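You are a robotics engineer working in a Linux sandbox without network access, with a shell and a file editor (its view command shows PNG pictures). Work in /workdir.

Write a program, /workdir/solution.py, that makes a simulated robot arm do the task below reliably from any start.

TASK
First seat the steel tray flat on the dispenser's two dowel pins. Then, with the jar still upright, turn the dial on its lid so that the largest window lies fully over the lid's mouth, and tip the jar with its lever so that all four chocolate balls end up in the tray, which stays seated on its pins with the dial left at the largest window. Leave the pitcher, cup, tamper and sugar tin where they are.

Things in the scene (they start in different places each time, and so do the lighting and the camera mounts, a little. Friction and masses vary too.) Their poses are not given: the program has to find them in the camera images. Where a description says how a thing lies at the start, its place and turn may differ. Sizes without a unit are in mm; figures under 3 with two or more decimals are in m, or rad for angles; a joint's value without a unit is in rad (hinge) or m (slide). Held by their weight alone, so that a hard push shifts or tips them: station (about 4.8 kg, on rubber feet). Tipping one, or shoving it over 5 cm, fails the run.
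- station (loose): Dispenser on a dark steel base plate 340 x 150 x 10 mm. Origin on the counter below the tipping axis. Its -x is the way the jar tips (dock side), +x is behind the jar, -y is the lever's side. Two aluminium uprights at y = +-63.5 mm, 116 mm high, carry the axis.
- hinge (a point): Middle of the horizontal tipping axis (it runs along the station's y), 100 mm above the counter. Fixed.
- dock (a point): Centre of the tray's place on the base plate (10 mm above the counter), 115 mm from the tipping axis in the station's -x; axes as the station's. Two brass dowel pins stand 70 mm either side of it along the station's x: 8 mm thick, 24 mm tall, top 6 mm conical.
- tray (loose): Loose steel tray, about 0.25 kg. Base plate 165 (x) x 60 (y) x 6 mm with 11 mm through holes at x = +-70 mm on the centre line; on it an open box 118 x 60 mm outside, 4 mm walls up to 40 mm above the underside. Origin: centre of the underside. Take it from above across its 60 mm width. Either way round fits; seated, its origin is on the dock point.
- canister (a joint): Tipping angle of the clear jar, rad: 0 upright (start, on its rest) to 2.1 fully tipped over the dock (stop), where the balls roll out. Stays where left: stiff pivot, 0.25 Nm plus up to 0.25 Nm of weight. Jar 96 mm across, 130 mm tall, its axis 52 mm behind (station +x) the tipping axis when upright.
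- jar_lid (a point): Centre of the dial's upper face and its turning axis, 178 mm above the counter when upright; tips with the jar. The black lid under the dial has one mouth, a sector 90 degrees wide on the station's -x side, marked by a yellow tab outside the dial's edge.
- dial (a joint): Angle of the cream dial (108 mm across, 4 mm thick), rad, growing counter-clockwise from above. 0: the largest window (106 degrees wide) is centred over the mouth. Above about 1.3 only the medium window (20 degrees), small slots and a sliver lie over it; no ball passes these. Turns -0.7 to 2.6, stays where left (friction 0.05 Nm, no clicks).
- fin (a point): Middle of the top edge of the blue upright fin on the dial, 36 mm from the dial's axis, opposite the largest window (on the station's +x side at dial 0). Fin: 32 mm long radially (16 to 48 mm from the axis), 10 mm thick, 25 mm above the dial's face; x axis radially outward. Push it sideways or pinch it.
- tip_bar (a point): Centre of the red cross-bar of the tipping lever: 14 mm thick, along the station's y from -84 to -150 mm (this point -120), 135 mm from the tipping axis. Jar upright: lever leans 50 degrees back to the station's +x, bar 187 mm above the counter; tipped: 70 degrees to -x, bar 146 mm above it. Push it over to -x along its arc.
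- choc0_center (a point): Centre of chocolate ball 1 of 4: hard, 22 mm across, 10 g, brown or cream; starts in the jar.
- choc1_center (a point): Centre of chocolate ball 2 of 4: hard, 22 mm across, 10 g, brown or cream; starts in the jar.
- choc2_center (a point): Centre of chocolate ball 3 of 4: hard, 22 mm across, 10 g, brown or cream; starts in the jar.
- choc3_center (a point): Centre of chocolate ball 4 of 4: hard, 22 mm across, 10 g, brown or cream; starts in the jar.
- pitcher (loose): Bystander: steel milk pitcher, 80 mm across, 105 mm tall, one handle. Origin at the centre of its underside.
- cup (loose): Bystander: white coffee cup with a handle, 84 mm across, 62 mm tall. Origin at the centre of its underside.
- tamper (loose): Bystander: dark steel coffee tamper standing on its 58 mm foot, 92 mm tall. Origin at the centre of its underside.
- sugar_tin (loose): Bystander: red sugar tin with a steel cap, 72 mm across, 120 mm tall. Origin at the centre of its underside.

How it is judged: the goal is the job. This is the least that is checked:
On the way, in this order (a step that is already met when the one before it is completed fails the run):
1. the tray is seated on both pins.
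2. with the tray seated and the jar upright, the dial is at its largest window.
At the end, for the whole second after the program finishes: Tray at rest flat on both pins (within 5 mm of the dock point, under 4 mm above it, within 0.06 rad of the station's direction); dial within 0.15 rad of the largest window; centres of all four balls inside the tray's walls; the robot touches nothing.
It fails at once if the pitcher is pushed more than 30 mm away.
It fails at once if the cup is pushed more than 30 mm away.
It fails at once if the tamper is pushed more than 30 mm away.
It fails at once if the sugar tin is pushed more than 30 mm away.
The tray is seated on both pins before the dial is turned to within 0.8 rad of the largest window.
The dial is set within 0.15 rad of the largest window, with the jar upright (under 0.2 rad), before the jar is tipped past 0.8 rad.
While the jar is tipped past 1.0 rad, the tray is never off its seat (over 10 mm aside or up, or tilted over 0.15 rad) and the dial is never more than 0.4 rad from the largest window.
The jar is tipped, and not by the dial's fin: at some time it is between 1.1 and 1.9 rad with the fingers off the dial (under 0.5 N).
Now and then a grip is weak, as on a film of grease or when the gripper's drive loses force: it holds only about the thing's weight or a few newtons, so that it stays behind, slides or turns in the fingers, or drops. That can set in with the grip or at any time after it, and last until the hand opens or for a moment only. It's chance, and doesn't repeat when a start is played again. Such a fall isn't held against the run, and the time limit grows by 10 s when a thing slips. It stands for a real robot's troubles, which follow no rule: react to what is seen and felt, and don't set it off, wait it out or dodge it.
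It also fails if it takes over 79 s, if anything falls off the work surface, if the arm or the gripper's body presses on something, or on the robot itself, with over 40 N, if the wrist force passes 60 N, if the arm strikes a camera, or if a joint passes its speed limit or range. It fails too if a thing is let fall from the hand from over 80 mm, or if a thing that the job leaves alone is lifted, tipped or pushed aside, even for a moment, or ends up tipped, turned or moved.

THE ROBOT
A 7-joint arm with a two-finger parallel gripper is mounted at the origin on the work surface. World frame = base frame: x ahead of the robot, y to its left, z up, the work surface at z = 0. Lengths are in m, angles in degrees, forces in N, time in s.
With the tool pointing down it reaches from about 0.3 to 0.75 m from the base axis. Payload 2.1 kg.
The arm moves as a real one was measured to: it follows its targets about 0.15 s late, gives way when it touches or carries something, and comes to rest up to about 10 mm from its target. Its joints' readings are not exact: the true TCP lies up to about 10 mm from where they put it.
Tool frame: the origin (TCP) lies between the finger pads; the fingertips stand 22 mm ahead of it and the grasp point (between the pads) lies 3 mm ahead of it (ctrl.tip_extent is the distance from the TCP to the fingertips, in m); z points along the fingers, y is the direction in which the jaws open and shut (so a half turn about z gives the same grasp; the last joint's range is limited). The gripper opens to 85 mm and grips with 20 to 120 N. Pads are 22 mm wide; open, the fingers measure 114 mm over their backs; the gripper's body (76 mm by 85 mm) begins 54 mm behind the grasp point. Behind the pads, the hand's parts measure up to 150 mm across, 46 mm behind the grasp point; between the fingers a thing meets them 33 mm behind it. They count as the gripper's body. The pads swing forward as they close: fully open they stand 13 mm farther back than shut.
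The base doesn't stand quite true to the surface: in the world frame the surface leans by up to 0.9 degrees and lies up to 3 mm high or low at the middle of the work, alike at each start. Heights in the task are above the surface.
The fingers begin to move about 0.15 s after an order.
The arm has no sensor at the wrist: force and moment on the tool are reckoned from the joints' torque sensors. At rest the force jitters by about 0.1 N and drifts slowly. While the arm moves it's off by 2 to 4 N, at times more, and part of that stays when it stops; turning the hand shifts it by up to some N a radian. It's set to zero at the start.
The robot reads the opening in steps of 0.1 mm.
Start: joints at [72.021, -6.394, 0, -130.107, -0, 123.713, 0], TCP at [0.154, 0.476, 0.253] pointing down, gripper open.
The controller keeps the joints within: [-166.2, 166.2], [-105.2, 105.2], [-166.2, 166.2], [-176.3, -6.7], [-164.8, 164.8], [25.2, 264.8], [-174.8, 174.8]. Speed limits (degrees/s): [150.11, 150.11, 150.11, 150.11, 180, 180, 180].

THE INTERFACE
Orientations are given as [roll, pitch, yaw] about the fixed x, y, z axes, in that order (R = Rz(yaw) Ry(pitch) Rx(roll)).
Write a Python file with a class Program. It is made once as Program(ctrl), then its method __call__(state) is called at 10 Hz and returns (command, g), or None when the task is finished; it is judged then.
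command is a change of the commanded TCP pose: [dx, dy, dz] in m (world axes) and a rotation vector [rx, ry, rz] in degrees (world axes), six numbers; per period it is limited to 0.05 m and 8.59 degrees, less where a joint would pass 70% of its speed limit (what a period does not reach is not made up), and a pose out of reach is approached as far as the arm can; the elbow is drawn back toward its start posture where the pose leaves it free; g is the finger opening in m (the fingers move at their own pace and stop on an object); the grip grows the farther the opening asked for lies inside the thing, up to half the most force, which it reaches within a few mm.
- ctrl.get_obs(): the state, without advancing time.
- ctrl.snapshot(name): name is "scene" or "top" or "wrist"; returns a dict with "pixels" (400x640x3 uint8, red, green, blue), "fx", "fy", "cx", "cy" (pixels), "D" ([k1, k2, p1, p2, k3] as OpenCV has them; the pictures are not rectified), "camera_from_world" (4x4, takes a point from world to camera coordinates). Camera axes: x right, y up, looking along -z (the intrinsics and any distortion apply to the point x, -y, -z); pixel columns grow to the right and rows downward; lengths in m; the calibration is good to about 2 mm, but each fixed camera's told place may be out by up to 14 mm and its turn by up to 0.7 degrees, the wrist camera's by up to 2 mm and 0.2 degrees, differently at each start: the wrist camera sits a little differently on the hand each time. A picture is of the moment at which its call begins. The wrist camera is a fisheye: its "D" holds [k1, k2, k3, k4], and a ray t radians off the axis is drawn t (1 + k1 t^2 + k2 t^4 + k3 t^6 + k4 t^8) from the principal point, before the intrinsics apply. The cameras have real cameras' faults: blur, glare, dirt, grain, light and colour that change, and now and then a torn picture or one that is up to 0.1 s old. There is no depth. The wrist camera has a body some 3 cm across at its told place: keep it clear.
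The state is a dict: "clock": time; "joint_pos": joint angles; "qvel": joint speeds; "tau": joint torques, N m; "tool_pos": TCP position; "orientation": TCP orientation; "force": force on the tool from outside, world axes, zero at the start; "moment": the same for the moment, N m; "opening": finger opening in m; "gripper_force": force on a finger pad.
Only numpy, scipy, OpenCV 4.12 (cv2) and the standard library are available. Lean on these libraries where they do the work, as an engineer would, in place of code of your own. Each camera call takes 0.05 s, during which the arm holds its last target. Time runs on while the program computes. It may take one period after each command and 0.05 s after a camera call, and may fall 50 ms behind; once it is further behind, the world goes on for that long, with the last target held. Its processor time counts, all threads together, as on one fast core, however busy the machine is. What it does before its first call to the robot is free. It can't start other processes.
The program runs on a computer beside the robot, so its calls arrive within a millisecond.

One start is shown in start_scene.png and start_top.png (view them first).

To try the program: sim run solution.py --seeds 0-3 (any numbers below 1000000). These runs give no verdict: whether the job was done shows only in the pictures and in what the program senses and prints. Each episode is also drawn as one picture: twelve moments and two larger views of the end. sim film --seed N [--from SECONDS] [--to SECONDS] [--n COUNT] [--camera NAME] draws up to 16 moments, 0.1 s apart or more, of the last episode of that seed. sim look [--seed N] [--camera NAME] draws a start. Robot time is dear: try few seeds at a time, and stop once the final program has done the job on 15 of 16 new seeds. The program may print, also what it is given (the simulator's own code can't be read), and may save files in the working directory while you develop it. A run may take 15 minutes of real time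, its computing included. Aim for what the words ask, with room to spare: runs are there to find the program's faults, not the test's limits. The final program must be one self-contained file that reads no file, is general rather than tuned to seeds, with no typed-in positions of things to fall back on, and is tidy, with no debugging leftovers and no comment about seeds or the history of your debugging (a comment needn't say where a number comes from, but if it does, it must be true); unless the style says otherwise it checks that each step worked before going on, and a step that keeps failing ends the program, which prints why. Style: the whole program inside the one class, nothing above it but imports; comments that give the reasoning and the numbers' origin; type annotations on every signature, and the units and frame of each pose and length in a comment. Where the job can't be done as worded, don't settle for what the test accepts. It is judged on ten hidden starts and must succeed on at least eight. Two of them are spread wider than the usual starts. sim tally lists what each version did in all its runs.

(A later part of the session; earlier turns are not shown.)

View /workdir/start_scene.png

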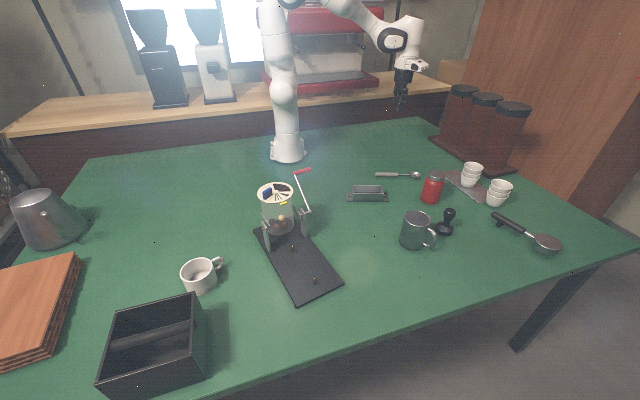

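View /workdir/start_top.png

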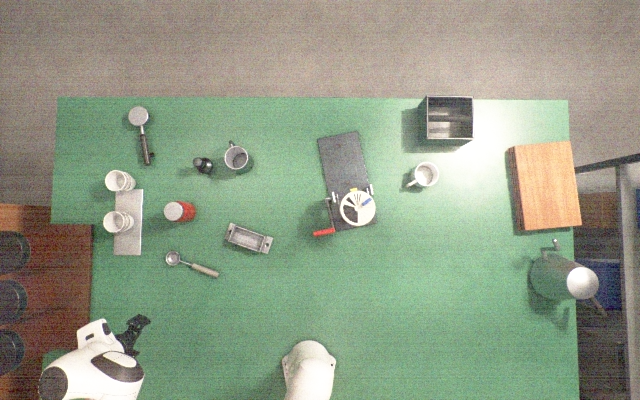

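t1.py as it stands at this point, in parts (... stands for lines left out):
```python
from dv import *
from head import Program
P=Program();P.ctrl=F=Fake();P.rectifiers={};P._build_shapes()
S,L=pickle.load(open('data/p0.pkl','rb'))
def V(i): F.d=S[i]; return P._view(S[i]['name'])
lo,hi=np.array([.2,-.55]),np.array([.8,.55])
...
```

```bash
cd /workdir; python3 - <<'E'
s=open('head.py').read()
s=s.replace("blocks = [self._box(-0.039, 0.039, -0.045, 0.045, -0.100, -0.056)]","blocks = [self._box(-0.022, 0.022, -0.045, 0.045, -0.100, -0.062)]")
s=s.replace("side * min(inner, 0.020), side * 0.080,\n                                 -0.100, tip - 0.036)]","side * inner, side * 0.080, -0.100, tip - 0.037)]")
s=s.replace('''    FULL_TIP = 2.1
''','''    FULL_TIP = 2.1
    FIN_RADIUS = 0.034  # where the pads meet the fin, which spans 16 to 48 mm

    PERIOD = 0.1
    TRAVEL_Z = 0.250  # TCP height at which the fingertips clear the fin (203 mm) by 25 mm
    WRIST_RANGE = np.radians(165.0)  # the last joint's limit less 10 degrees
    OPEN = 0.085
    TRAY_OPEN = 0.074  # 7 mm to spare on each side of the tray
    TRAY_GRIP = 0.050  # 10 mm inside the tray, for the full grip
    TRAY_GRASP_Z = 0.0275  # TCP above the tray's underside: fingertips 12 mm above it
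    GOOD_FIT = 0.33
''')
s=s.replace('''    class Shape(NamedTuple):''','''    class Setback(Failure):
        """A step that went wrong in a way that another try may mend."""

    class Shape(NamedTuple):''')
s=s.replace('''    # ------------------------------------------------------------------ geometry
''','''    def __init__(self, ctrl: Any) -> None:
        cv2.setNumThreads(1)
        self.ctrl = ctrl
        self.rectifiers: dict = {}
        self._build_shapes()
        self.state: dict = ctrl.get_obs()
        self.wanted = [self._tcp(self.state)] * 3  # the last three TCP poses asked for
        self.trim = np.zeros(6)  # what the servo has added to them: shift and rotation vector
        self.grip = self.OPEN  # finger opening asked for
        self.station = np.eye(4)
        self.bystanders = np.zeros((0, 4))  # upright cylinders: world x, y, radius, height
        self.all_bystanders_seen = False
        self.steps = self._run()

    def __call__(self, state: dict) -> Optional[tuple]:
        self.state = state
        return next(self.steps, None)

    # ------------------------------------------------------------------ geometry
''')
s=s.replace('''        self.dock_shape = self._shape([plate], 0.005, pins, clutter)
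''','''        self.dock_shape = self._shape([plate], 0.005, pins, clutter)

        # Dial frame: origin at the centre of its face, x toward the fin. The large window's
        # sides run from about 12 to 42 mm out in wrist pictures.
        fin = self._box(0.016, 0.048, -0.005, 0.005, 0.0, 0.025)
        window = [np.outer([0.012, 0.042], [-np.cos(half), np.sin(half), 0.0])
                  for half in np.radians([-53.0, 53.0])]
        self.dial_shape = self._shape([self._circle(0.0, 0.0, 0.054, 72), *window], 0.002,
                                      [fin], [fin])
''')
open('head.py','w').write(s)
E
cat > tail.py <<'E'

    # ------------------------------------------------------------------ the scene

    def _colour_map(self, view: View, low: np.ndarray, shape: tuple, step: float,
                    z: float) -> np.ndarray:
        """The picture's colours laid on a sweep's grid at height `z`."""
        plane = np.array([[step, 0, low[0]], [0, step, low[1]], [0, 0, z], [0, 0, 1]])
        return cv2.warpPerspective(view.rgb, view.projection @ plane, shape[::-1],
                                   flags=cv2.INTER_LINEAR | cv2.WARP_INVERSE_MAP)

    def _find_bystanders(self, top: View, low: np.ndarray, high: np.ndarray,
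                         taken: np.ndarray) -> None:
        """Fills in the bystanders from the top picture, away from the `taken` world points."""
        step = 0.003

        def outline(*circles: tuple[float, float]) -> np.ndarray:
            sketch = self._shape([self._circle(0.0, z, radius) for z, radius in circles], 0.02)
            return self._sweep(top, sketch, low, high, step, [0.0])[0]

        rims = outline((0.105, 0.040), (0.105, 0.036))
        red, green, _ = cv2.split(cv2.blur(self._colour_map(top, low, rims.shape, step, 0.03), (9, 9)))
        tin = outline((0.120, 0.034), (0.0, 0.036)) + np.clip(1.5 * (red / (green + 5) - 1), -0.3, 0.3)
        light = self._colour_map(top, low, rims.shape, step, 0.03)[..., 1]
        darkness = 1 - cv2.blur(light, (13, 13)) / (cv2.blur(light, (35, 35)) + 5)
        tamper = outline((0.012, 0.029)) + np.clip(darkness, -0.3, 0.3)

        # The pitcher's radius includes its handle, whichever way that points. Any other round
        # rim, the cup's for one, is taken for a pitcher too.
        found = []
        self.all_bystanders_seen = True
        for scores, most, least, radius, height in ((tin, 1, 0.5, 0.038, 0.120),
                                                    (rims, 5, 0.5, 0.075, 0.105),
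                                                    (tamper, 1, 0.5, 0.030, 0.092)):
            places = []
            for peak in self._peaks(scores[None], low, step, [0.0], 0.04, 12):
                place = peak.pose[:2, 3]
                if peak.score > least and np.linalg.norm(taken - place, axis=1).min() > 0.06:
                    places.append(place)
            found += [[*place, radius, height] for place in places[:most]]
            taken = np.vstack([taken, *places[:most]])
            self.all_bystanders_seen &= len(places) >= min(most, 2)
        self.bystanders = np.reshape(found, (-1, 4))

    def _survey(self) -> tuple[list[np.ndarray], list[np.ndarray]]:
        """Likely poses of the station and of the tray, best first, from the fixed cameras."""
        top, scene = self._view("top"), self._view("scene")
        low, high, step = np.array([0.2, -0.6]), np.array([0.8, 0.6]), 0.004  # the arm's reach
        candidates = []
        for sketch, yaws in ((self.station_sketch, np.radians(np.arange(0, 360, 3))),
                             (self.tray_sketch, np.radians(np.arange(0, 180, 5)))):
            # The scene camera decides where glare blinds the top one. The two may disagree
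            # by 40 mm, so its scores are spread that far.
            spread = maximum_filter(self._sweep(scene, sketch, low, high, 2 * step, yaws),
                                    (3, 11, 11), mode=("wrap", "nearest", "nearest"))
            scores = self._sweep(top, sketch, low, high, step, yaws)
            scores += 0.7 * spread.repeat(2, 1).repeat(2, 2)[:, :scores.shape[1], :scores.shape[2]]
            candidates.append([peak.pose for peak in self._peaks(scores, low, step, yaws, 0.06, 5)])
        stations, trays = candidates
        plate = self._apply(stations[0], np.outer(np.linspace(-0.18, 0.07, 6), [1, 0, 0]))[:, :2]
        trays = [tray for tray in trays if np.linalg.norm(plate - tray[:2, 3], axis=1).min() > 0.1]
        if not trays:
            raise self.Failure("the fixed cameras show no tray")
        self._find_bystanders(top, low, high, np.vstack([plate, trays[0][:2, 3]]))
        return stations[:2], trays[:3]

    def _obstacles(self) -> np.ndarray:
        """The bystanders and the upright station as cylinders: world x, y, radius, height."""
        bar_x, _, bar_z = self._bar_point(0.0)
        parts = np.array(
            [[self.LID[0], 0.0, 0.056, 0.203], [-0.002, 0.0, 0.012, 0.178]]  # jar, yellow tab
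            + [[0.0, y, 0.022, 0.116] for y in (-0.0635, 0.0635)]
            + [[bar_x, y, 0.012, bar_z + 0.007] for y in np.linspace(-0.084, -0.144, 4)]
            + [[share * bar_x, -0.084, 0.014, 0.115 + share * (bar_z - 0.1)]
               for share in (0.0, 0.25, 0.5, 0.75)])
        parts[:, :2] = self._apply(self.station, parts[:, :3] * [1, 1, 0])[:, :2]
        return np.vstack([parts, self.bystanders])

    def _clearance(self, places: np.ndarray, yaws: np.ndarray, z: float,
                   obstacles: np.ndarray) -> np.ndarray:
        """Level gap between the obstacles and the downward hand with the tray between its
        fingers, for TCP places (... x 2, world), hand yaws (...) and a TCP height `z`."""
        # Blocks: tool x range, tool y range, and how far their undersides lie above the TCP.
        blocks = ((-0.083, 0.083, -0.030, 0.030, -self.TRAY_GRASP_Z),  # tray
                  (-0.012, 0.012, -0.053, 0.053, -0.020),  # fingers
                  (-0.020, 0.020, -0.071, 0.071, 0.025),  # knuckles
                  (-0.040, 0.040, -0.045, 0.045, 0.050),  # body
                  (-0.085, 0.000, -0.030, 0.020, 0.100),  # camera
                  (-0.060, 0.100, -0.060, 0.100, 0.150))  # wrist with its side grip
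        offsets = ((obstacles[:, :2] @ [1, 1j] - (places @ [1, 1j])[..., None])
                   * np.exp(-1j * np.asarray(yaws))[..., None])
        x, y = offsets.real, -offsets.imag
        gaps = np.full(x.shape, 1.0)
        for x0, x1, y0, y1, underside in blocks:
            gap = np.hypot(x - np.clip(x, x0, x1), y - np.clip(y, y0, y1)) - obstacles[:, 2]
            gaps = np.where(obstacles[:, 3] + 0.010 > z + underside, np.minimum(gaps, gap), gaps)
        return gaps.min(axis=-1)

    # ------------------------------------------------------------------ moving

    def _down(self, position: Sequence[float], yaw: float) -> np.ndarray:
        """TCP pose with the fingers pointing straight down."""
        return self._pose(position, yaw, 0.0, np.pi)

    def _wrist_angle(self, position: np.ndarray, yaw: float) -> float:
        """About the last joint's angle for a downward hand at a world position and yaw."""
        return self._wrap(np.arctan2(position[1], position[0]) - yaw)

    def _coordinates(self, hand: np.ndarray) -> np.ndarray:
        """A TCP pose as x, y, z, yaw, pitch, roll from pointing down. The yaw is unwrapped
        so that a straight line between two poses keeps the last joint within its range."""
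        roll, pitch, yaw = Rotation.from_matrix(hand[:3, :3] * [1, -1, -1]).as_euler("xyz")
        yaw = np.arctan2(hand[1, 3], hand[0, 3]) - self._wrist_angle(hand[:3, 3], yaw)
        return np.r_[hand[:3, 3], yaw, pitch, roll]

    def _from_coordinates(self, values: np.ndarray) -> np.ndarray:
        return self._pose(values[:3], values[3], values[4], values[5] + np.pi)

    def _command(self, hand: np.ndarray, gain: float = 0.25) -> tuple:
        """The command that asks for a TCP pose. Joint friction leaves the arm millimetres and
        a degree off, so a share `gain` of the error is added up into a bounded trim."""
        # The arm runs 1.3 periods behind the last pose asked for (from logged moves).
        due = self._moved(self.wanted[-2], 0.3 * self._difference(self.wanted[-3], self.wanted[-2]))
        bound = np.r_[[0.015] * 3, [0.05] * 3]
        trim = np.clip(self.trim + gain * self._difference(due, self._tcp(self.state)), -bound, bound)
        change = self._difference(self._moved(hand, trim), self._moved(self.wanted[-1], self.trim))
        self.wanted, self.trim = [*self.wanted[1:], hand], trim
        return np.r_[change[:3], np.degrees(change[3:])], self.grip

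    def _wait(self, duration: float, gain: float = 0.25) -> Steps:
        for _ in range(round(duration / self.PERIOD)):
            yield self._command(self.wanted[-1], gain)

    def _settle(self, tolerance: float = 0.002, longest: float = 1.0) -> Steps:
        """Waits until the hand is still and within `tolerance` of its target, a turn counting
        by what it does 0.1 m from the TCP."""
        scale = np.r_[1, 1, 1, 0.1, 0.1, 0.1]
        for _ in range(round(longest / self.PERIOD)):
            before = self._tcp(self.state)
            yield self._command(self.wanted[-1])
            now = self._tcp(self.state)
            if (np.linalg.norm(self._difference(self.wanted[-1], now) * scale) < tolerance
                    and np.linalg.norm(self._difference(now, before) * scale) < 0.0006):
                return

    def _stop(self) -> None:
        """Makes the present pose the target, with the next command."""
        here = self._tcp(self.state)
        self.trim = self._difference(self._moved(self.wanted[-1], self.trim), here)
        self.wanted = [here] * 3

    @staticmethod
    def _ease(share: Any) -> Any:
        """Goes smoothly from 0 to 1 as `share` does, at 1.5 times its pace at most."""
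        share = np.clip(share, 0.0, 1.0)
        return share * share * (3 - 2 * share)

    def _path(self, goals: Sequence[np.ndarray], speed: float) -> Iterator[np.ndarray]:
        """TCP poses, one a period, along straight legs that overlap by 0.2 s at the corners."""
        corners = np.array([self._coordinates(hand) for hand in (self.wanted[-1], *goals)])
        legs = np.diff(corners, axis=0)
        lengths = np.linalg.norm(legs[:, :3], axis=1)
        turns = np.linalg.norm(legs[:, 3:], axis=1)
        # At most `speed`, 1.5 m/s^2 and 1.35 rad/s, which is under the interface's 1.5 rad/s.
        times = np.max([1.5 * lengths / speed, np.sqrt(6 * lengths / 1.5), 1.5 * turns / 1.35,
                        np.sqrt(6 * turns / 6.0), np.full(len(legs), 0.2)], axis=0)
        begins = np.r_[0.0, np.cumsum(times - 0.2)[:-1]]
        for time in np.arange(self.PERIOD, begins[-1] + times[-1] + self.PERIOD, self.PERIOD):
            yield self._from_coordinates(corners[0] + self._ease((time - begins) / times) @ legs)

    def _move(self, *goals: np.ndarray, speed: float = 0.4,
              watch: Optional[Callable[[], None]] = None) -> Steps:
        """Moves through TCP poses. A force that grows by 20 N, far above the sensing error,
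        means that the hand has met something. `watch` is called each period."""
        force = self.state["force"]
        for hand in self._path(goals, speed):
            yield self._command(hand)
            if watch:
                watch()
            if np.linalg.norm(self.state["force"]) > np.linalg.norm(force) + 20.0:
                self._stop()
                raise self.Setback("the hand met something in its way")

    def _travel(self, goal: np.ndarray) -> Steps:
        """Goes to a TCP pose over the top of everything."""
        start = self.wanted[-1]
        corners = [self._raised(hand, self.TRAVEL_Z - hand[2, 3]) for hand in (start, goal)
                   if hand[2, 3] < self.TRAVEL_Z - 0.005]
        yield from self._move(*corners, goal)

    def _set_fingers(self, opening: float, gain: float = 0.25) -> Steps:
        """Orders an opening and waits for the fingers to start (0.15 s) and come to rest."""
        self.grip = opening
        yield from self._wait(0.3, gain)
        for _ in range(15):
            before = self.state["opening"]
            yield from self._wait(self.PERIOD, gain)
            if abs(self.state["opening"] - before) < 0.0005:
                return

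    def _look(self, hand: np.ndarray) -> Steps:
        """Travels to a TCP pose and returns a wrist picture from there."""
        yield from self._travel(hand)
        yield from self._settle(0.005)
        return self._view("wrist")

    def _note(self, text: str) -> None:
        print(f"{self.state['clock']:5.1f} s: {text}")

    # ------------------------------------------------------------------ the station

    def _over_station(self, station: np.ndarray, position: Sequence[float], yaw: float) -> np.ndarray:
        """Downward TCP pose from a position and a yaw in the frame of a station."""
        return self._down(self._apply(station, position), self._yaw(station) + yaw)

    def _measure_station(self, guesses: Sequence[np.ndarray]) -> Steps:
        """Measures the station from above, its length across the picture."""
        for guess in guesses:
            for position in ((-0.03, -0.05, 0.30), (0.04, -0.03, 0.33)):
                view = yield from self._look(self._over_station(guess, position, -np.pi / 2))
                fit = self._locate(view, self.station_sketch, self.station_shape, guess, 0.06, 0.11)
                if fit.score > self.GOOD_FIT:
                    self.station = fit.pose
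                    self.bystanders[:, :2] += fit.pose[:2, 3] - guess[:2, 3]
                    return
        raise self.Failure("the wrist camera does not find the dispenser")

    def _dock(self) -> np.ndarray:
        """Pose of the seated tray, its x pointing away from the jar."""
        return self.station @ self._pose(self.DOCK, np.pi)

    def _refit_dock(self, view: View, tray: np.ndarray, error: float) -> bool:
        """Measures the station, known to within `error`, from its plate and pins in a picture
        that shows the tray at pose `tray` too."""
        starts = [self.station[:3, :3] @ [x, y, 0] for x in (0, -error, error) for y in (0, -error, error)]
        fit = self._fit(view, self.dock_shape, self.station,
                        (2 * error, 2 * error, 0.004, 0.008, 0.008, 0.02), starts,
                        covers=[(tray, self.tray_shape.solids)])
        if fit.score > self.GOOD_FIT:
            self.station = fit.pose
        return fit.score > self.GOOD_FIT

    # ------------------------------------------------------------------ the tray

    def _grasp_pose(self, tray: np.ndarray) -> np.ndarray:
        """TCP pose that takes the tray by its middle, the tool's x along the tray's."""
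        return tray @ self._pose((0, 0, self.TRAY_GRASP_Z), roll=np.pi)

    def _best_way_round(self, tray: np.ndarray) -> np.ndarray:
        """The tray's pose or its half turn, whichever leaves room for the wrist camera and
        needs the smaller turn to the dock."""
        def cost(pose: np.ndarray) -> float:
            yaw = self._yaw(pose)
            gap = self._clearance(pose[:2, 3], yaw, pose[2, 3] + self.TRAY_GRASP_Z, self._obstacles())
            return (abs(self._wrap(yaw - self._yaw(self._dock()))) + 300 * max(0.0, 0.012 - gap)
                    + 100 * (abs(self._wrist_angle(pose[:3, 3], yaw)) > self.WRIST_RANGE))

        return min((tray, tray @ self._pose(yaw=np.pi)), key=cost)

    def _measure_tray(self, guesses: Sequence[np.ndarray], reach: float, turn: float) -> Steps:
        """Looks for the tray within `reach` and `turn` of each guess; returns pose and view."""
        self.grip = self.OPEN
        for guess in guesses:
            guess = self._best_way_round(guess)
            # The second place moves the counter's glare off the tray.
            for aside in ((0.0, 0.0), (0.03, 0.08)):
                place = self._apply(guess, (*aside, 0.0))
                view = yield from self._look(self._down((*place[:2], self.TRAVEL_Z), self._yaw(guess)))
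                fit = self._locate(view, self.tray_sketch, self.tray_shape, guess, reach, turn)
                if fit.score > self.GOOD_FIT:
                    return self._best_way_round(fit.pose), view
        raise self.Failure("the wrist camera does not find the tray standing upright")

    def _room_needed(self, tray: np.ndarray) -> Optional[np.ndarray]:
        """The shortest shift, in the tray's frame, that gives the open hand room beside the
        bystanders; None if it has room, or if no shift helps."""
        shifts = np.array([[0.0, 0.0, 0.0]] + [[length * x, length * y, 0.0]
                                               for length in (0.02, 0.04, 0.06)
                                               for x, y in ((0, 1), (0, -1), (1, 0), (-1, 0))])
        gaps = self._clearance(self._apply(tray, shifts)[:, :2], np.full(len(shifts), self._yaw(tray)),
                               self.TRAY_GRASP_Z, self._obstacles())
        best = int(np.minimum(gaps, 0.012).argmax())
        return shifts[best] if gaps[0] < 0.005 and gaps[best] > gaps[0] + 0.005 else None

    def _drag_tray(self, tray: np.ndarray, shift: np.ndarray) -> Steps:
        """Slides the tray by `shift` (its own frame) with shut fingers inside the box, where
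        the hand is no wider than the tray."""
        self.grip = 0.0
        inside = tray @ self._pose((0, 0, 0.016 + self.ctrl.tip_extent), roll=np.pi)
        slack = np.sign(shift) * [0.044, 0.013, 0.0]  # from the shut fingers to the walls
        ends = [tray @ self._pose(way) @ np.linalg.inv(tray) @ inside
                for way in (shift + slack, shift)]
        yield from self._move(self._raised(inside, self.TRAVEL_Z - inside[2, 3]))
        yield from self._set_fingers(0.0)
        yield from self._move(inside, speed=0.25)
        yield from self._move(*ends, speed=0.08)
        yield from self._move(self._raised(ends[1], self.TRAVEL_Z - inside[2, 3]))

    def _check_hold(self) -> None:
        if abs(self.state["opening"] - 0.060) > 0.004:
            raise self.Setback("the tray is not between the fingers")

    def _tray_in_hand(self, view: View, expected: np.ndarray) -> np.ndarray:
        """The held tray's pose in the tool frame. The pads fix all but its slide along them
        and its swing between them; too much of either is a slip."""
        self._check_hold()
        guess = view.hand @ expected
        fit = self._fit(view, self.tray_shape, guess, (0.005, 0.002, 0.005, 0.008, 0.05, 0.01),
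                        [(0, 0, 0), (0, 0, -0.005), (0, 0, -0.010)], 6.0)
        held = np.linalg.inv(view.hand) @ fit.pose
        slip = self._difference(held, np.linalg.inv(self._grasp_pose(np.eye(4))))
        if fit.score < self.GOOD_FIT or slip[2] > 0.010 or np.linalg.norm(slip[3:]) > 0.09:
            raise self.Setback("the tray has slipped in the fingers")
        return held

    def _pick_tray(self, tray: np.ndarray) -> Steps:
        """Takes the tray and lifts it 30 mm; returns its pose in the tool frame."""
        self.grip = self.TRAY_OPEN
        yield from self._travel(self._raised(self._grasp_pose(tray), 0.060))
        yield from self._settle()
        fit = self._fit(self._view("wrist"), self.tray_shape, tray,
                        (0.01, 0.01, 0.005, 0.01, 0.01, 0.03),
                        [(x, y, 0) for x in (0, -0.004, 0.004) for y in (0, -0.004, 0.004)], 6.0)
        grasp = self._grasp_pose(fit.pose if fit.score > self.GOOD_FIT else tray)
        yield from self._move(self._raised(grasp, 0.035), grasp, speed=0.1)
        yield from self._settle(longest=0.5)
        yield from self._set_fingers(self.TRAY_GRIP, 0.0)
        self._check_hold()
        yield from self._move(self._raised(grasp, 0.030), speed=0.1, watch=self._check_hold)
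        yield from self._settle(0.005)
        return self._tray_in_hand(self._view("wrist"), np.linalg.inv(self._grasp_pose(np.eye(4))))

    def _carry_route(self, goal: np.ndarray) -> list[np.ndarray]:
        """TCP poses that take the held tray to `goal`, as low as the obstacles allow so that a
        dropped tray stays upright. Routes with one corner are tried on a grid."""
        start, end = self._coordinates(self.wanted[-1]), self._coordinates(goal)
        grid = np.mgrid[-0.16:0.161:0.04, -0.16:0.161:0.04, 0:1.01:0.25].reshape(3, -1).T
        corners = (start + end) / 2 + np.c_[grid[:, :2], np.zeros((len(grid), 4))]
        corners[:, 3] = start[3] + grid[:, 2] * (end[3] - start[3])
        corners = corners[np.hypot(corners[:, 0], corners[:, 1]) < 0.75]
        share = np.linspace(0, 1, 9)[:, None]
        routes = np.concatenate([start + share * (corners - start)[:, None],
                                 end + share * (corners - end)[:, None]], axis=1)
        # The length of a leg counts a turn by the way the hand could travel meanwhile.
        length = sum(np.hypot(np.linalg.norm((corners - tip)[:, :2], axis=1),
                              0.2 * (corners - tip)[:, 3]) for tip in (start, end))
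        # A route need not be roomier than its ends are; it should gain room on leaving them.
        away = np.minimum(*(np.linalg.norm((routes - tip)[..., :2], axis=2) for tip in (start, end)))
        # Underside over the pins, over the bystanders, over the station.
        heights = (0.050, 0.140, 0.225)[0 if self.all_bystanders_seen else 1:]
        for height in heights:
            z = max(height + self.TRAY_GRASP_Z, start[2])
            gaps = self._clearance(routes[..., :2], routes[..., 3], z, self._obstacles())
            spare = (gaps - np.minimum(min(gaps[0, 0], gaps[0, 9]) - 0.002 + 0.2 * away, 0.025)).min(axis=1)
            if spare.max() >= 0:
                break
        room = np.minimum(gaps.min(axis=1, where=away > 0.05, initial=1.0), 0.05)
        corner = corners[np.argmin(length - 3 * room + 10 * (spare < 0))]
        route = [np.r_[place[:2], z, place[3:]] for place in (start, corner, end)]
        return [self._from_coordinates(place) for place in route] + [goal]

    def _line_up(self, held: np.ndarray, error: float) -> Steps:
        """Measures the held tray and the dock in one picture, so that the errors of the camera's
        mount and the joint readings cancel; returns the tray's pose in the tool frame."""
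        yield from self._settle()
        view = self._view("wrist")
        held = self._tray_in_hand(view, held)
        if not self._refit_dock(view, view.hand @ held, error):
            self._note("the dock is hard to see; keeping the earlier measurement")
        return held

    def _dock_tray(self, held: np.ndarray) -> Steps:
        """Carries the tray to the dock and lowers it over the pins."""
        def hand(x: float, y: float, z: float) -> np.ndarray:
            return self._dock() @ self._pose((x, y, z)) @ np.linalg.inv(held)

        # 20 mm short of the jar, the camera sees the near pin past the end of the tray.
        yield from self._move(*self._carry_route(hand(0.020, 0.0, 0.040)), speed=0.25,
                              watch=self._check_hold)
        held = yield from self._line_up(held, 0.004)
        for x, y in ((0.0, 0.0), (0.0, 0.0), (0.003, 0.0), (-0.003, 0.0), (0.0, 0.003), (0.0, -0.003)):
            yield from self._move(hand(x, y, 0.040), hand(x, y, self.PIN_HEIGHT + 0.007),
                                  speed=0.08, watch=self._check_hold)
            held = yield from self._line_up(held, 0.002)
            yield from self._move(hand(x, y, self.PIN_HEIGHT + 0.006))
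            yield from self._settle(0.001)
            # Down at 25 mm/s, on to 8 mm past the seat, until something carries 8 N.
            force = self.state["force"][2]
            for z in np.arange(self.PIN_HEIGHT + 0.006, -0.008, -0.0025):
                yield self._command(hand(x, y, z))
                self._check_hold()
                if self.state["force"][2] - force > 8.0:
                    break
            self._stop()
            height = (np.linalg.inv(self._dock()) @ self._tcp(self.state) @ held)[2, 3]
            if height < self.PIN_HEIGHT / 3:
                return
            self._note(f"the tray stopped {1000 * height:.0f} mm above its seat")
        raise self.Setback("the tray does not go over the pins")

    def _put_down(self) -> Steps:
        """Lowers a tray that has slipped until it meets whatever is below it."""
        self._stop()
        yield from self._wait(0.2)
        start, force = self.wanted[-1], self.state["force"][2]
        for z in np.arange(start[2, 3], self.station[2, 3] + self.TRAY_GRASP_Z + 0.005, -0.005):
            if self.state["force"][2] - force > 7.0 or self.state["opening"] < 0.055:
                break
            yield self._command(self._raised(start, z - start[2, 3]))
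        self._stop()

    def _is_seated(self, view: View, tray: np.ndarray) -> bool:
        """Whether the tray is on both pins. Anywhere else on the dock it is over 10 mm aside
        or rests on a pin, 12 mm up at its middle."""
        if np.linalg.norm(tray[:2, 3] - self._dock()[:2, 3]) > 0.02:
            return False
        self._refit_dock(view, tray, 0.003)
        offset = np.linalg.inv(self._dock()) @ tray
        return (np.linalg.norm(offset[:2, 3]) < 0.005 and offset[2, 3] < 0.007
                and abs(self._wrap(self._yaw(offset), np.pi)) < 0.05 and offset[2, 2] > np.cos(0.07))

    def _seat_tray(self, guesses: Sequence[np.ndarray]) -> Steps:
        tray, view = yield from self._measure_tray(guesses, 0.06, 0.16)
        shift = self._room_needed(tray)
        if shift is not None:
            self._note("sliding the tray clear of its neighbour")
            yield from self._drag_tray(tray, shift)
            tray, view = yield from self._measure_tray([tray @ self._pose(shift)], 0.04, 0.4)
        for _ in range(4):
            try:
                held = yield from self._pick_tray(tray)
                yield from self._dock_tray(held)
                reach, turn = 0.02, 0.08
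            except self.Setback as setback:
                self._note(str(setback))
                yield from self._put_down()
                reach, turn = 0.09, 0.8
            here = self._tcp(self.state)
            yield from self._set_fingers(self.TRAY_OPEN, 0.0)
            yield from self._move(self._raised(self.wanted[-1], 0.045), speed=0.15)
            guess = self._pose((here[0, 3], here[1, 3], self.station[2, 3] + 0.005), self._yaw(here))
            tray, view = yield from self._measure_tray([guess], reach, turn)
            if self._is_seated(view, tray):
                self._note("the tray is seated")
                return
        raise self.Failure("the tray is not on its pins after four tries")

    # ------------------------------------------------------------------ the dial

    def _measure_dial(self, yaw: float) -> Steps:
        """Looks down on the dial with the hand at `yaw` (station frame); returns its pose and
        its angle. The blue fin gives the angle roughly, and the edges exactly."""
        self.grip = self.OPEN
        for aside in (0.0, 0.06, -0.06):
            position = self.LID + self._apply(self._pose(yaw=yaw), (0.050, aside, 0.085))
            view = yield from self._look(self._over_station(self.station, position, yaw))
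            lid = self.station @ self._pose(self.LID)
            angles = np.arange(-0.7, 2.6, 0.03)
            fin = self._box(0.022, 0.042, -0.002, 0.002, 0.010, 0.022)
            colours = view.sample(view.rgb, view.project(np.array(
                [self._apply(lid @ self._pose(yaw=angle), fin) for angle in angles])))
            blueness = (colours[..., 2] - colours[..., 0]).mean(axis=1)
            rough = np.median(angles[blueness > (blueness.max() + np.median(blueness)) / 2])
            fit = self._fit(view, self.dial_shape, lid @ self._pose(yaw=rough),
                            (0.01, 0.01, 0.005, 0.01, 0.02, 0.2),
                            [(x, y, 0) for x in (0, -0.005, 0.005) for y in (0, -0.005, 0.005)], 6.0)
            if fit.score > self.GOOD_FIT and blueness.max() - np.median(blueness) > 10:
                return fit.pose, self._yaw(np.linalg.inv(lid) @ fit.pose)
        raise self.Failure("the wrist camera does not find the dial")

    def _turn_dial(self, dial: np.ndarray, turn: float) -> Steps:
        """Turns the dial by `turn`, or as far as the wrist allows. The fingers stand 1.5 mm off
        either side of the fin and push it: a grip would pass the arm's errors on to the jar,
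        which a few newtons tip."""
        slack, opening = 0.0015, 0.013
        z = 0.007 + self.ctrl.tip_extent  # fingertips 7 mm above the dial's face
        turn += np.sign(turn) * slack / self.FIN_RADIUS

        def hand(angle: float, flip: float) -> np.ndarray:
            return dial @ self._pose(yaw=angle) @ self._pose((self.FIN_RADIUS, 0, z), flip, roll=np.pi)

        def possible(flip: float) -> float:
            start = hand(0.0, flip)
            wrist = self._wrist_angle(start[:3, 3], self._yaw(start))
            if abs(wrist) > self.WRIST_RANGE:
                return 0.0
            return wrist - np.clip(wrist - turn, -self.WRIST_RANGE, self.WRIST_RANGE)

        flip = max((np.pi, 0.0), key=lambda flip: round(abs(possible(flip)), 3))
        turn = possible(flip)
        self.grip = 0.034
        yield from self._move(self._raised(hand(0.0, flip), 0.045))
        yield from self._move(hand(0.0, flip), speed=0.1)
        yield from self._settle()
        yield from self._set_fingers(opening)
        periods = int(np.ceil((0.6 + 1.2 * abs(turn)) / self.PERIOD))
        for share in self._ease(np.arange(1, periods + 1) / periods):
            yield self._command(hand(share * turn, flip))
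        yield from self._settle(0.001, 0.6)
        yield from self._set_fingers(0.034)
        yield from self._move(self._raised(self.wanted[-1], 0.035), speed=0.2)

    def _set_dial(self) -> Steps:
        """The window is 8 degrees (0.14 rad) wider than the mouth on each side; half of that
        is asked for."""
        dial, angle = yield from self._measure_dial(-np.pi / 2)
        for _ in range(4):
            try:
                yield from self._turn_dial(dial, -angle)
            except self.Setback as setback:
                self._note(str(setback))
            dial, angle = yield from self._measure_dial(np.pi)
            self._note(f"the dial is at {angle:.3f} rad")
            if abs(angle) < 0.07:
                return
        raise self.Failure("the dial is not at its largest window after four tries")

    # ------------------------------------------------------------------ the lever

    def _bar_pose(self, tip: float) -> np.ndarray:
        """TCP pose that pinches the bar with the jar tipped by `tip`, the camera over the jar."""
        return self._over_station(self.station, self._bar_point(tip), -np.pi / 2)

    def _swing(self, start: float, end: float, rate: float) -> Steps:
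        force = self.state["force"]
        periods = int(np.ceil(abs(end - start) / rate / self.PERIOD))
        for tip in np.linspace(start, end, periods + 1)[1:]:
            yield self._command(self._bar_pose(tip), 0.0)
            if np.linalg.norm(self.state["force"] - force) > 20:
                self._stop()
                break

    def _pour(self) -> Steps:
        view = yield from self._look(self._over_station(self.station, (0.06, -0.16, 0.27), -np.pi / 2))
        fit = self._fit(view, self.station_shape, self.station, (0.01, 0.01, 0.005, 0.01, 0.01, 0.02),
                        [(x, y, 0) for x in (0, -0.004, 0.004) for y in (0, -0.004, 0.004)], 6.0)
        self.station = fit.pose
        self.grip = 0.04
        yield from self._move(self._raised(self._bar_pose(0.0), 0.05), self._bar_pose(0.0), speed=0.15)
        yield from self._settle()
        yield from self._set_fingers(0.012, 0.0)
        yield from self._swing(0.0, 1.2, 0.7)
        yield from self._swing(1.2, 2.2, 0.4)
        yield from self._wait(1.5, 0.0)
        self._view("wrist"); self._view("scene")
        yield from self._swing(2.2, 0.0, 0.8)
        yield from self._wait(0.3, 0.0)
        self._view("wrist")
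        yield from self._set_fingers(0.04, 0.0)
        yield from self._move(self._raised(self.wanted[-1], 0.07))
        self.grip = self.OPEN
        view = yield from self._look(self._over_station(self.station, (-0.115, -0.06, 0.25), -np.pi / 2))

    def _run(self) -> Steps:
        try:
            stations, trays = self._survey()
            yield from self._measure_station(stations)
            yield from self._seat_tray(trays)
            yield from self._set_dial()
            yield from self._pour()
        except self.Failure as failure:
            self._note(f"stopping: {failure}")
E
cat > hooks.py <<'E'


import pickle as _pk, time as _tm, os as _os
_Base = Program
def _ps(T): return f"{(T[:3,3]*1000).round(1)} {Rotation.from_matrix(T[:3,:3]).as_euler('xyz',degrees=True).round(2)}"
class _Rec:
    def __init__(s,c): s.c=c; s.tip_extent=c.tip_extent; s.shots=[]
    def get_obs(s): return s.c.get_obs()
    def snapshot(s,n):
        d=s.c.snapshot(n); s.shots.append(dict(d,name=n,obs=s.c.get_obs())); return d
class Program(_Base):
    def __init__(s,c):
        np.set_printoptions(suppress=True,linewidth=200)
        s.log=[];s.fits=[];s.fn=f'data/r{int(_tm.time()*100)%10**7}_{_os.getpid()}.pkl'; print(s.fn)
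        super().__init__(_Rec(c))
    def _fit(s,view,shape,guess,*a,**k):
        f=super()._fit(view,shape,guess,*a,**k)
        n=[k for k,v in s.__dict__.items() if v is shape]; n=n[0] if n else '?'
        s.fits.append((len(s.ctrl.shots),n,guess,f.pose,f.score,a,k))
        print(f"  {s.state['clock']:5.1f} [{len(s.ctrl.shots)}] {n} {f.score:.2f} {_ps(f.pose)}")
        return f
    def _carry_route(s,g):
        r=super()._carry_route(g); print('  route',[s._coordinates(x)[:4].round(3).tolist() for x in r],s.all_bystanders_seen); return r
    def __call__(s,st):
        try: r=super().__call__(st)
        except Exception:
            import traceback; print(traceback.format_exc()); r=None
        s.log.append((dict(st),s.wanted[-1],s.trim,s.grip))
        if r is None: _pk.dump((s.ctrl.shots,s.log,s.fits),open(s.fn,'wb'))
        return r
E
cat > mk.sh <<'E'
cat head.py tail.py > solution.py; cat solution.py hooks.py > dev.py
E
sh mk.sh
cat > t3.py <<'E'
from dv import *
from solution import Program
S,L=pickle.load(open('data/p0.pkl','rb'))
class F2(Fake):
  def snapshot(s,n): return s.D[n]
F=F2();F.d=S[0];P=Program(F)
I=[]
for s in range(40):
  F.D={n:dict(S[i],pixels=cv2.imread(f'looks/{n}_{s}.png')[:,:,::-1].copy()) for i,n in enumerate(('top','scene'))}
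  t=time.time();st,tr=P._survey();t=time.time()-t;v=P._view('top');P.station=st[0]
  img=draw(P,v,P.station_sketch,st[0],vis=False);tray=P._best_way_round(tr[0]);draw(P,v,P.tray_sketch,tray,img,vis=False)
  for x,y,r,h in P._obstacles(): cv2.polylines(img,[(v.project(P._circle(0,h,r)+[x,y,0])*2).astype(np.int32)],True,(255,0,0))
  gap=P._clearance(tray[:2,3],P._yaw(tray),.0275,P._obstacles());sh=P._room_needed(tray)
  if sh is not None: tray=tray@P._pose(sh)
  P.wanted=[P._raised(P._grasp_pose(tray),.03)]*3
  t2=time.time();r=P._carry_route(P._grasp_pose(P._dock()@P._pose((.02,0,.04))));t2=time.time()-t2
  path=list(P._path(r,.25))
  for h in path[::3]: cv2.polylines(img,[(v.project(P._apply(h,P._rectangle(-.083,.083,-.03,.03,.027)))*2).astype(np.int32)],True,(0,255,255) if r[1][2,3]<.1 else (255,0,255))
  print(s,f'{t:.2f} {t2:.2f} gap {gap*1000:.0f}',sh,P.all_bystanders_seen,len(P.bystanders),f'z {r[1][2,3]:.3f} T {len(path)/10}', min(P._clearance(h[:2,3],P._yaw(h),h[2,3],P._obstacles()) for h in path).round(3))
  I.append(cv2.resize(img[220:620,220:920],None,fx=.7,fy=.7))
cv2.imwrite('m.png',grid(I[:20],4));cv2.imwrite('m2.png',grid(I[20:],4))
E
OMP_NUM_THREADS=1 python3 t3.py
```

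View /workdir/m.png

View /workdir/m2.png

```text
0 0.52 0.02 gap 71 None True 4 z 0.168 T 3.7 0.03
1 0.48 0.03 gap 2 [0.   0.02 0.  ] True 6 z 0.168 T 3.5 0.021
2 0.45 0.02 gap 22 None True 4 z 0.168 T 3.5 0.022
3 0.43 0.01 gap 35 None True 5 z 0.077 T 2.8 0.023
4 0.49 0.03 gap -34 [ 0.   -0.06  0.  ] True 6 z 0.168 T 2.7 0.01
5 0.45 0.01 gap 23 None False 4 z 0.168 T 3.7 0.002
6 0.41 0.02 gap 131 None True 4 z 0.168 T 3.9 0.031
7 0.41 0.02 gap -46 [ 0.   -0.06  0.  ] True 4 z 0.168 T 3.8 0.013
8 0.43 0.02 gap 24 None True 5 z 0.168 T 3.5 0.024
9 0.40 0.01 gap 59 None False 3 z 0.168 T 2.8 0.036
10 0.50 0.02 gap 184 None True 4 z 0.077 T 3.8 0.02
11 0.55 0.02 gap 11 None False 3 z 0.168 T 3.1 0.029
12 0.55 0.03 gap 83 None True 5 z 0.168 T 4.5 0.032
13 0.53 0.01 gap 56 None False 3 z 0.168 T 3.5 0.036
14 0.58 0.01 gap 197 None True 4 z 0.077 T 3.5 0.036
15 0.40 0.02 gap 61 None True 5 z 0.168 T 3.8 0.032
16 0.41 0.02 gap 73 None True 6 z 0.077 T 3.3 0.028
17 0.40 0.03 gap 98 None True 6 z 0.168 T 4.1 0.03
18 0.40 0.01 gap 25 None True 5 z 0.077 T 3.6 0.024
19 0.43 0.03 gap 1 [0.   0.02 0.  ] True 4 z 0.168 T 4.0 0.019
20 0.48 0.02 gap 86 None True 4 z 0.168 T 3.8 0.036
21 0.45 0.03 gap -8 [-0.06  0.    0.  ] True 6 z 0.168 T 3.6 0.016
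22 0.40 0.02 gap 21 None True 4 z 0.168 T 4.0 0.021
23 0.42 0.03 gap 37 None True 5 z 0.168 T 4.8 0.036
24 0.46 0.01 gap 38 None True 6 z 0.077 T 3.7 0.034
25 0.56 0.02 gap 10 None True 4 z 0.168 T 3.7 0.01
26 0.50 0.02 gap 141 None True 5 z 0.077 T 3.1 0.036
27 0.46 0.03 gap 61 None True 5 z 0.168 T 4.0 0.036
28 0.49 0.02 gap 24 None True 6 z 0.168 T 3.2 0.024
29 0.47 0.02 gap -0 [ 0.   -0.02  0.  ] True 5 z 0.077 T 1.8 0.02
30 0.57 0.02 gap -39 [ 0.   -0.06  0.  ] True 5 z 0.077 T 3.1 0.001
31 0.56 0.01 gap 111 None True 4 z 0.077 T 3.0 0.036
32 0.50 0.01 gap -44 [ 0.   -0.06  0.  ] True 5 z 0.077 T 2.7 0.009
33 0.41 0.01 gap 38 None True 6 z 0.077 T 2.6 0.033
34 0.41 0.03 gap 21 None True 7 z 0.168 T 3.1 0.021
35 0.40 0.01 gap 48 None True 4 z 0.077 T 2.0 0.026
36 0.42 0.03 gap 71 None True 4 z 0.168 T 3.9 0.03
37 0.49 0.01 gap 44 None False 3 z 0.168 T 3.0 0.036
38 0.47 0.03 gap 39 None True 5 z 0.168 T 4.5 0.035
39 0.41 0.03 gap 26 None True 5 z 0.168 T 3.7 0.029
```

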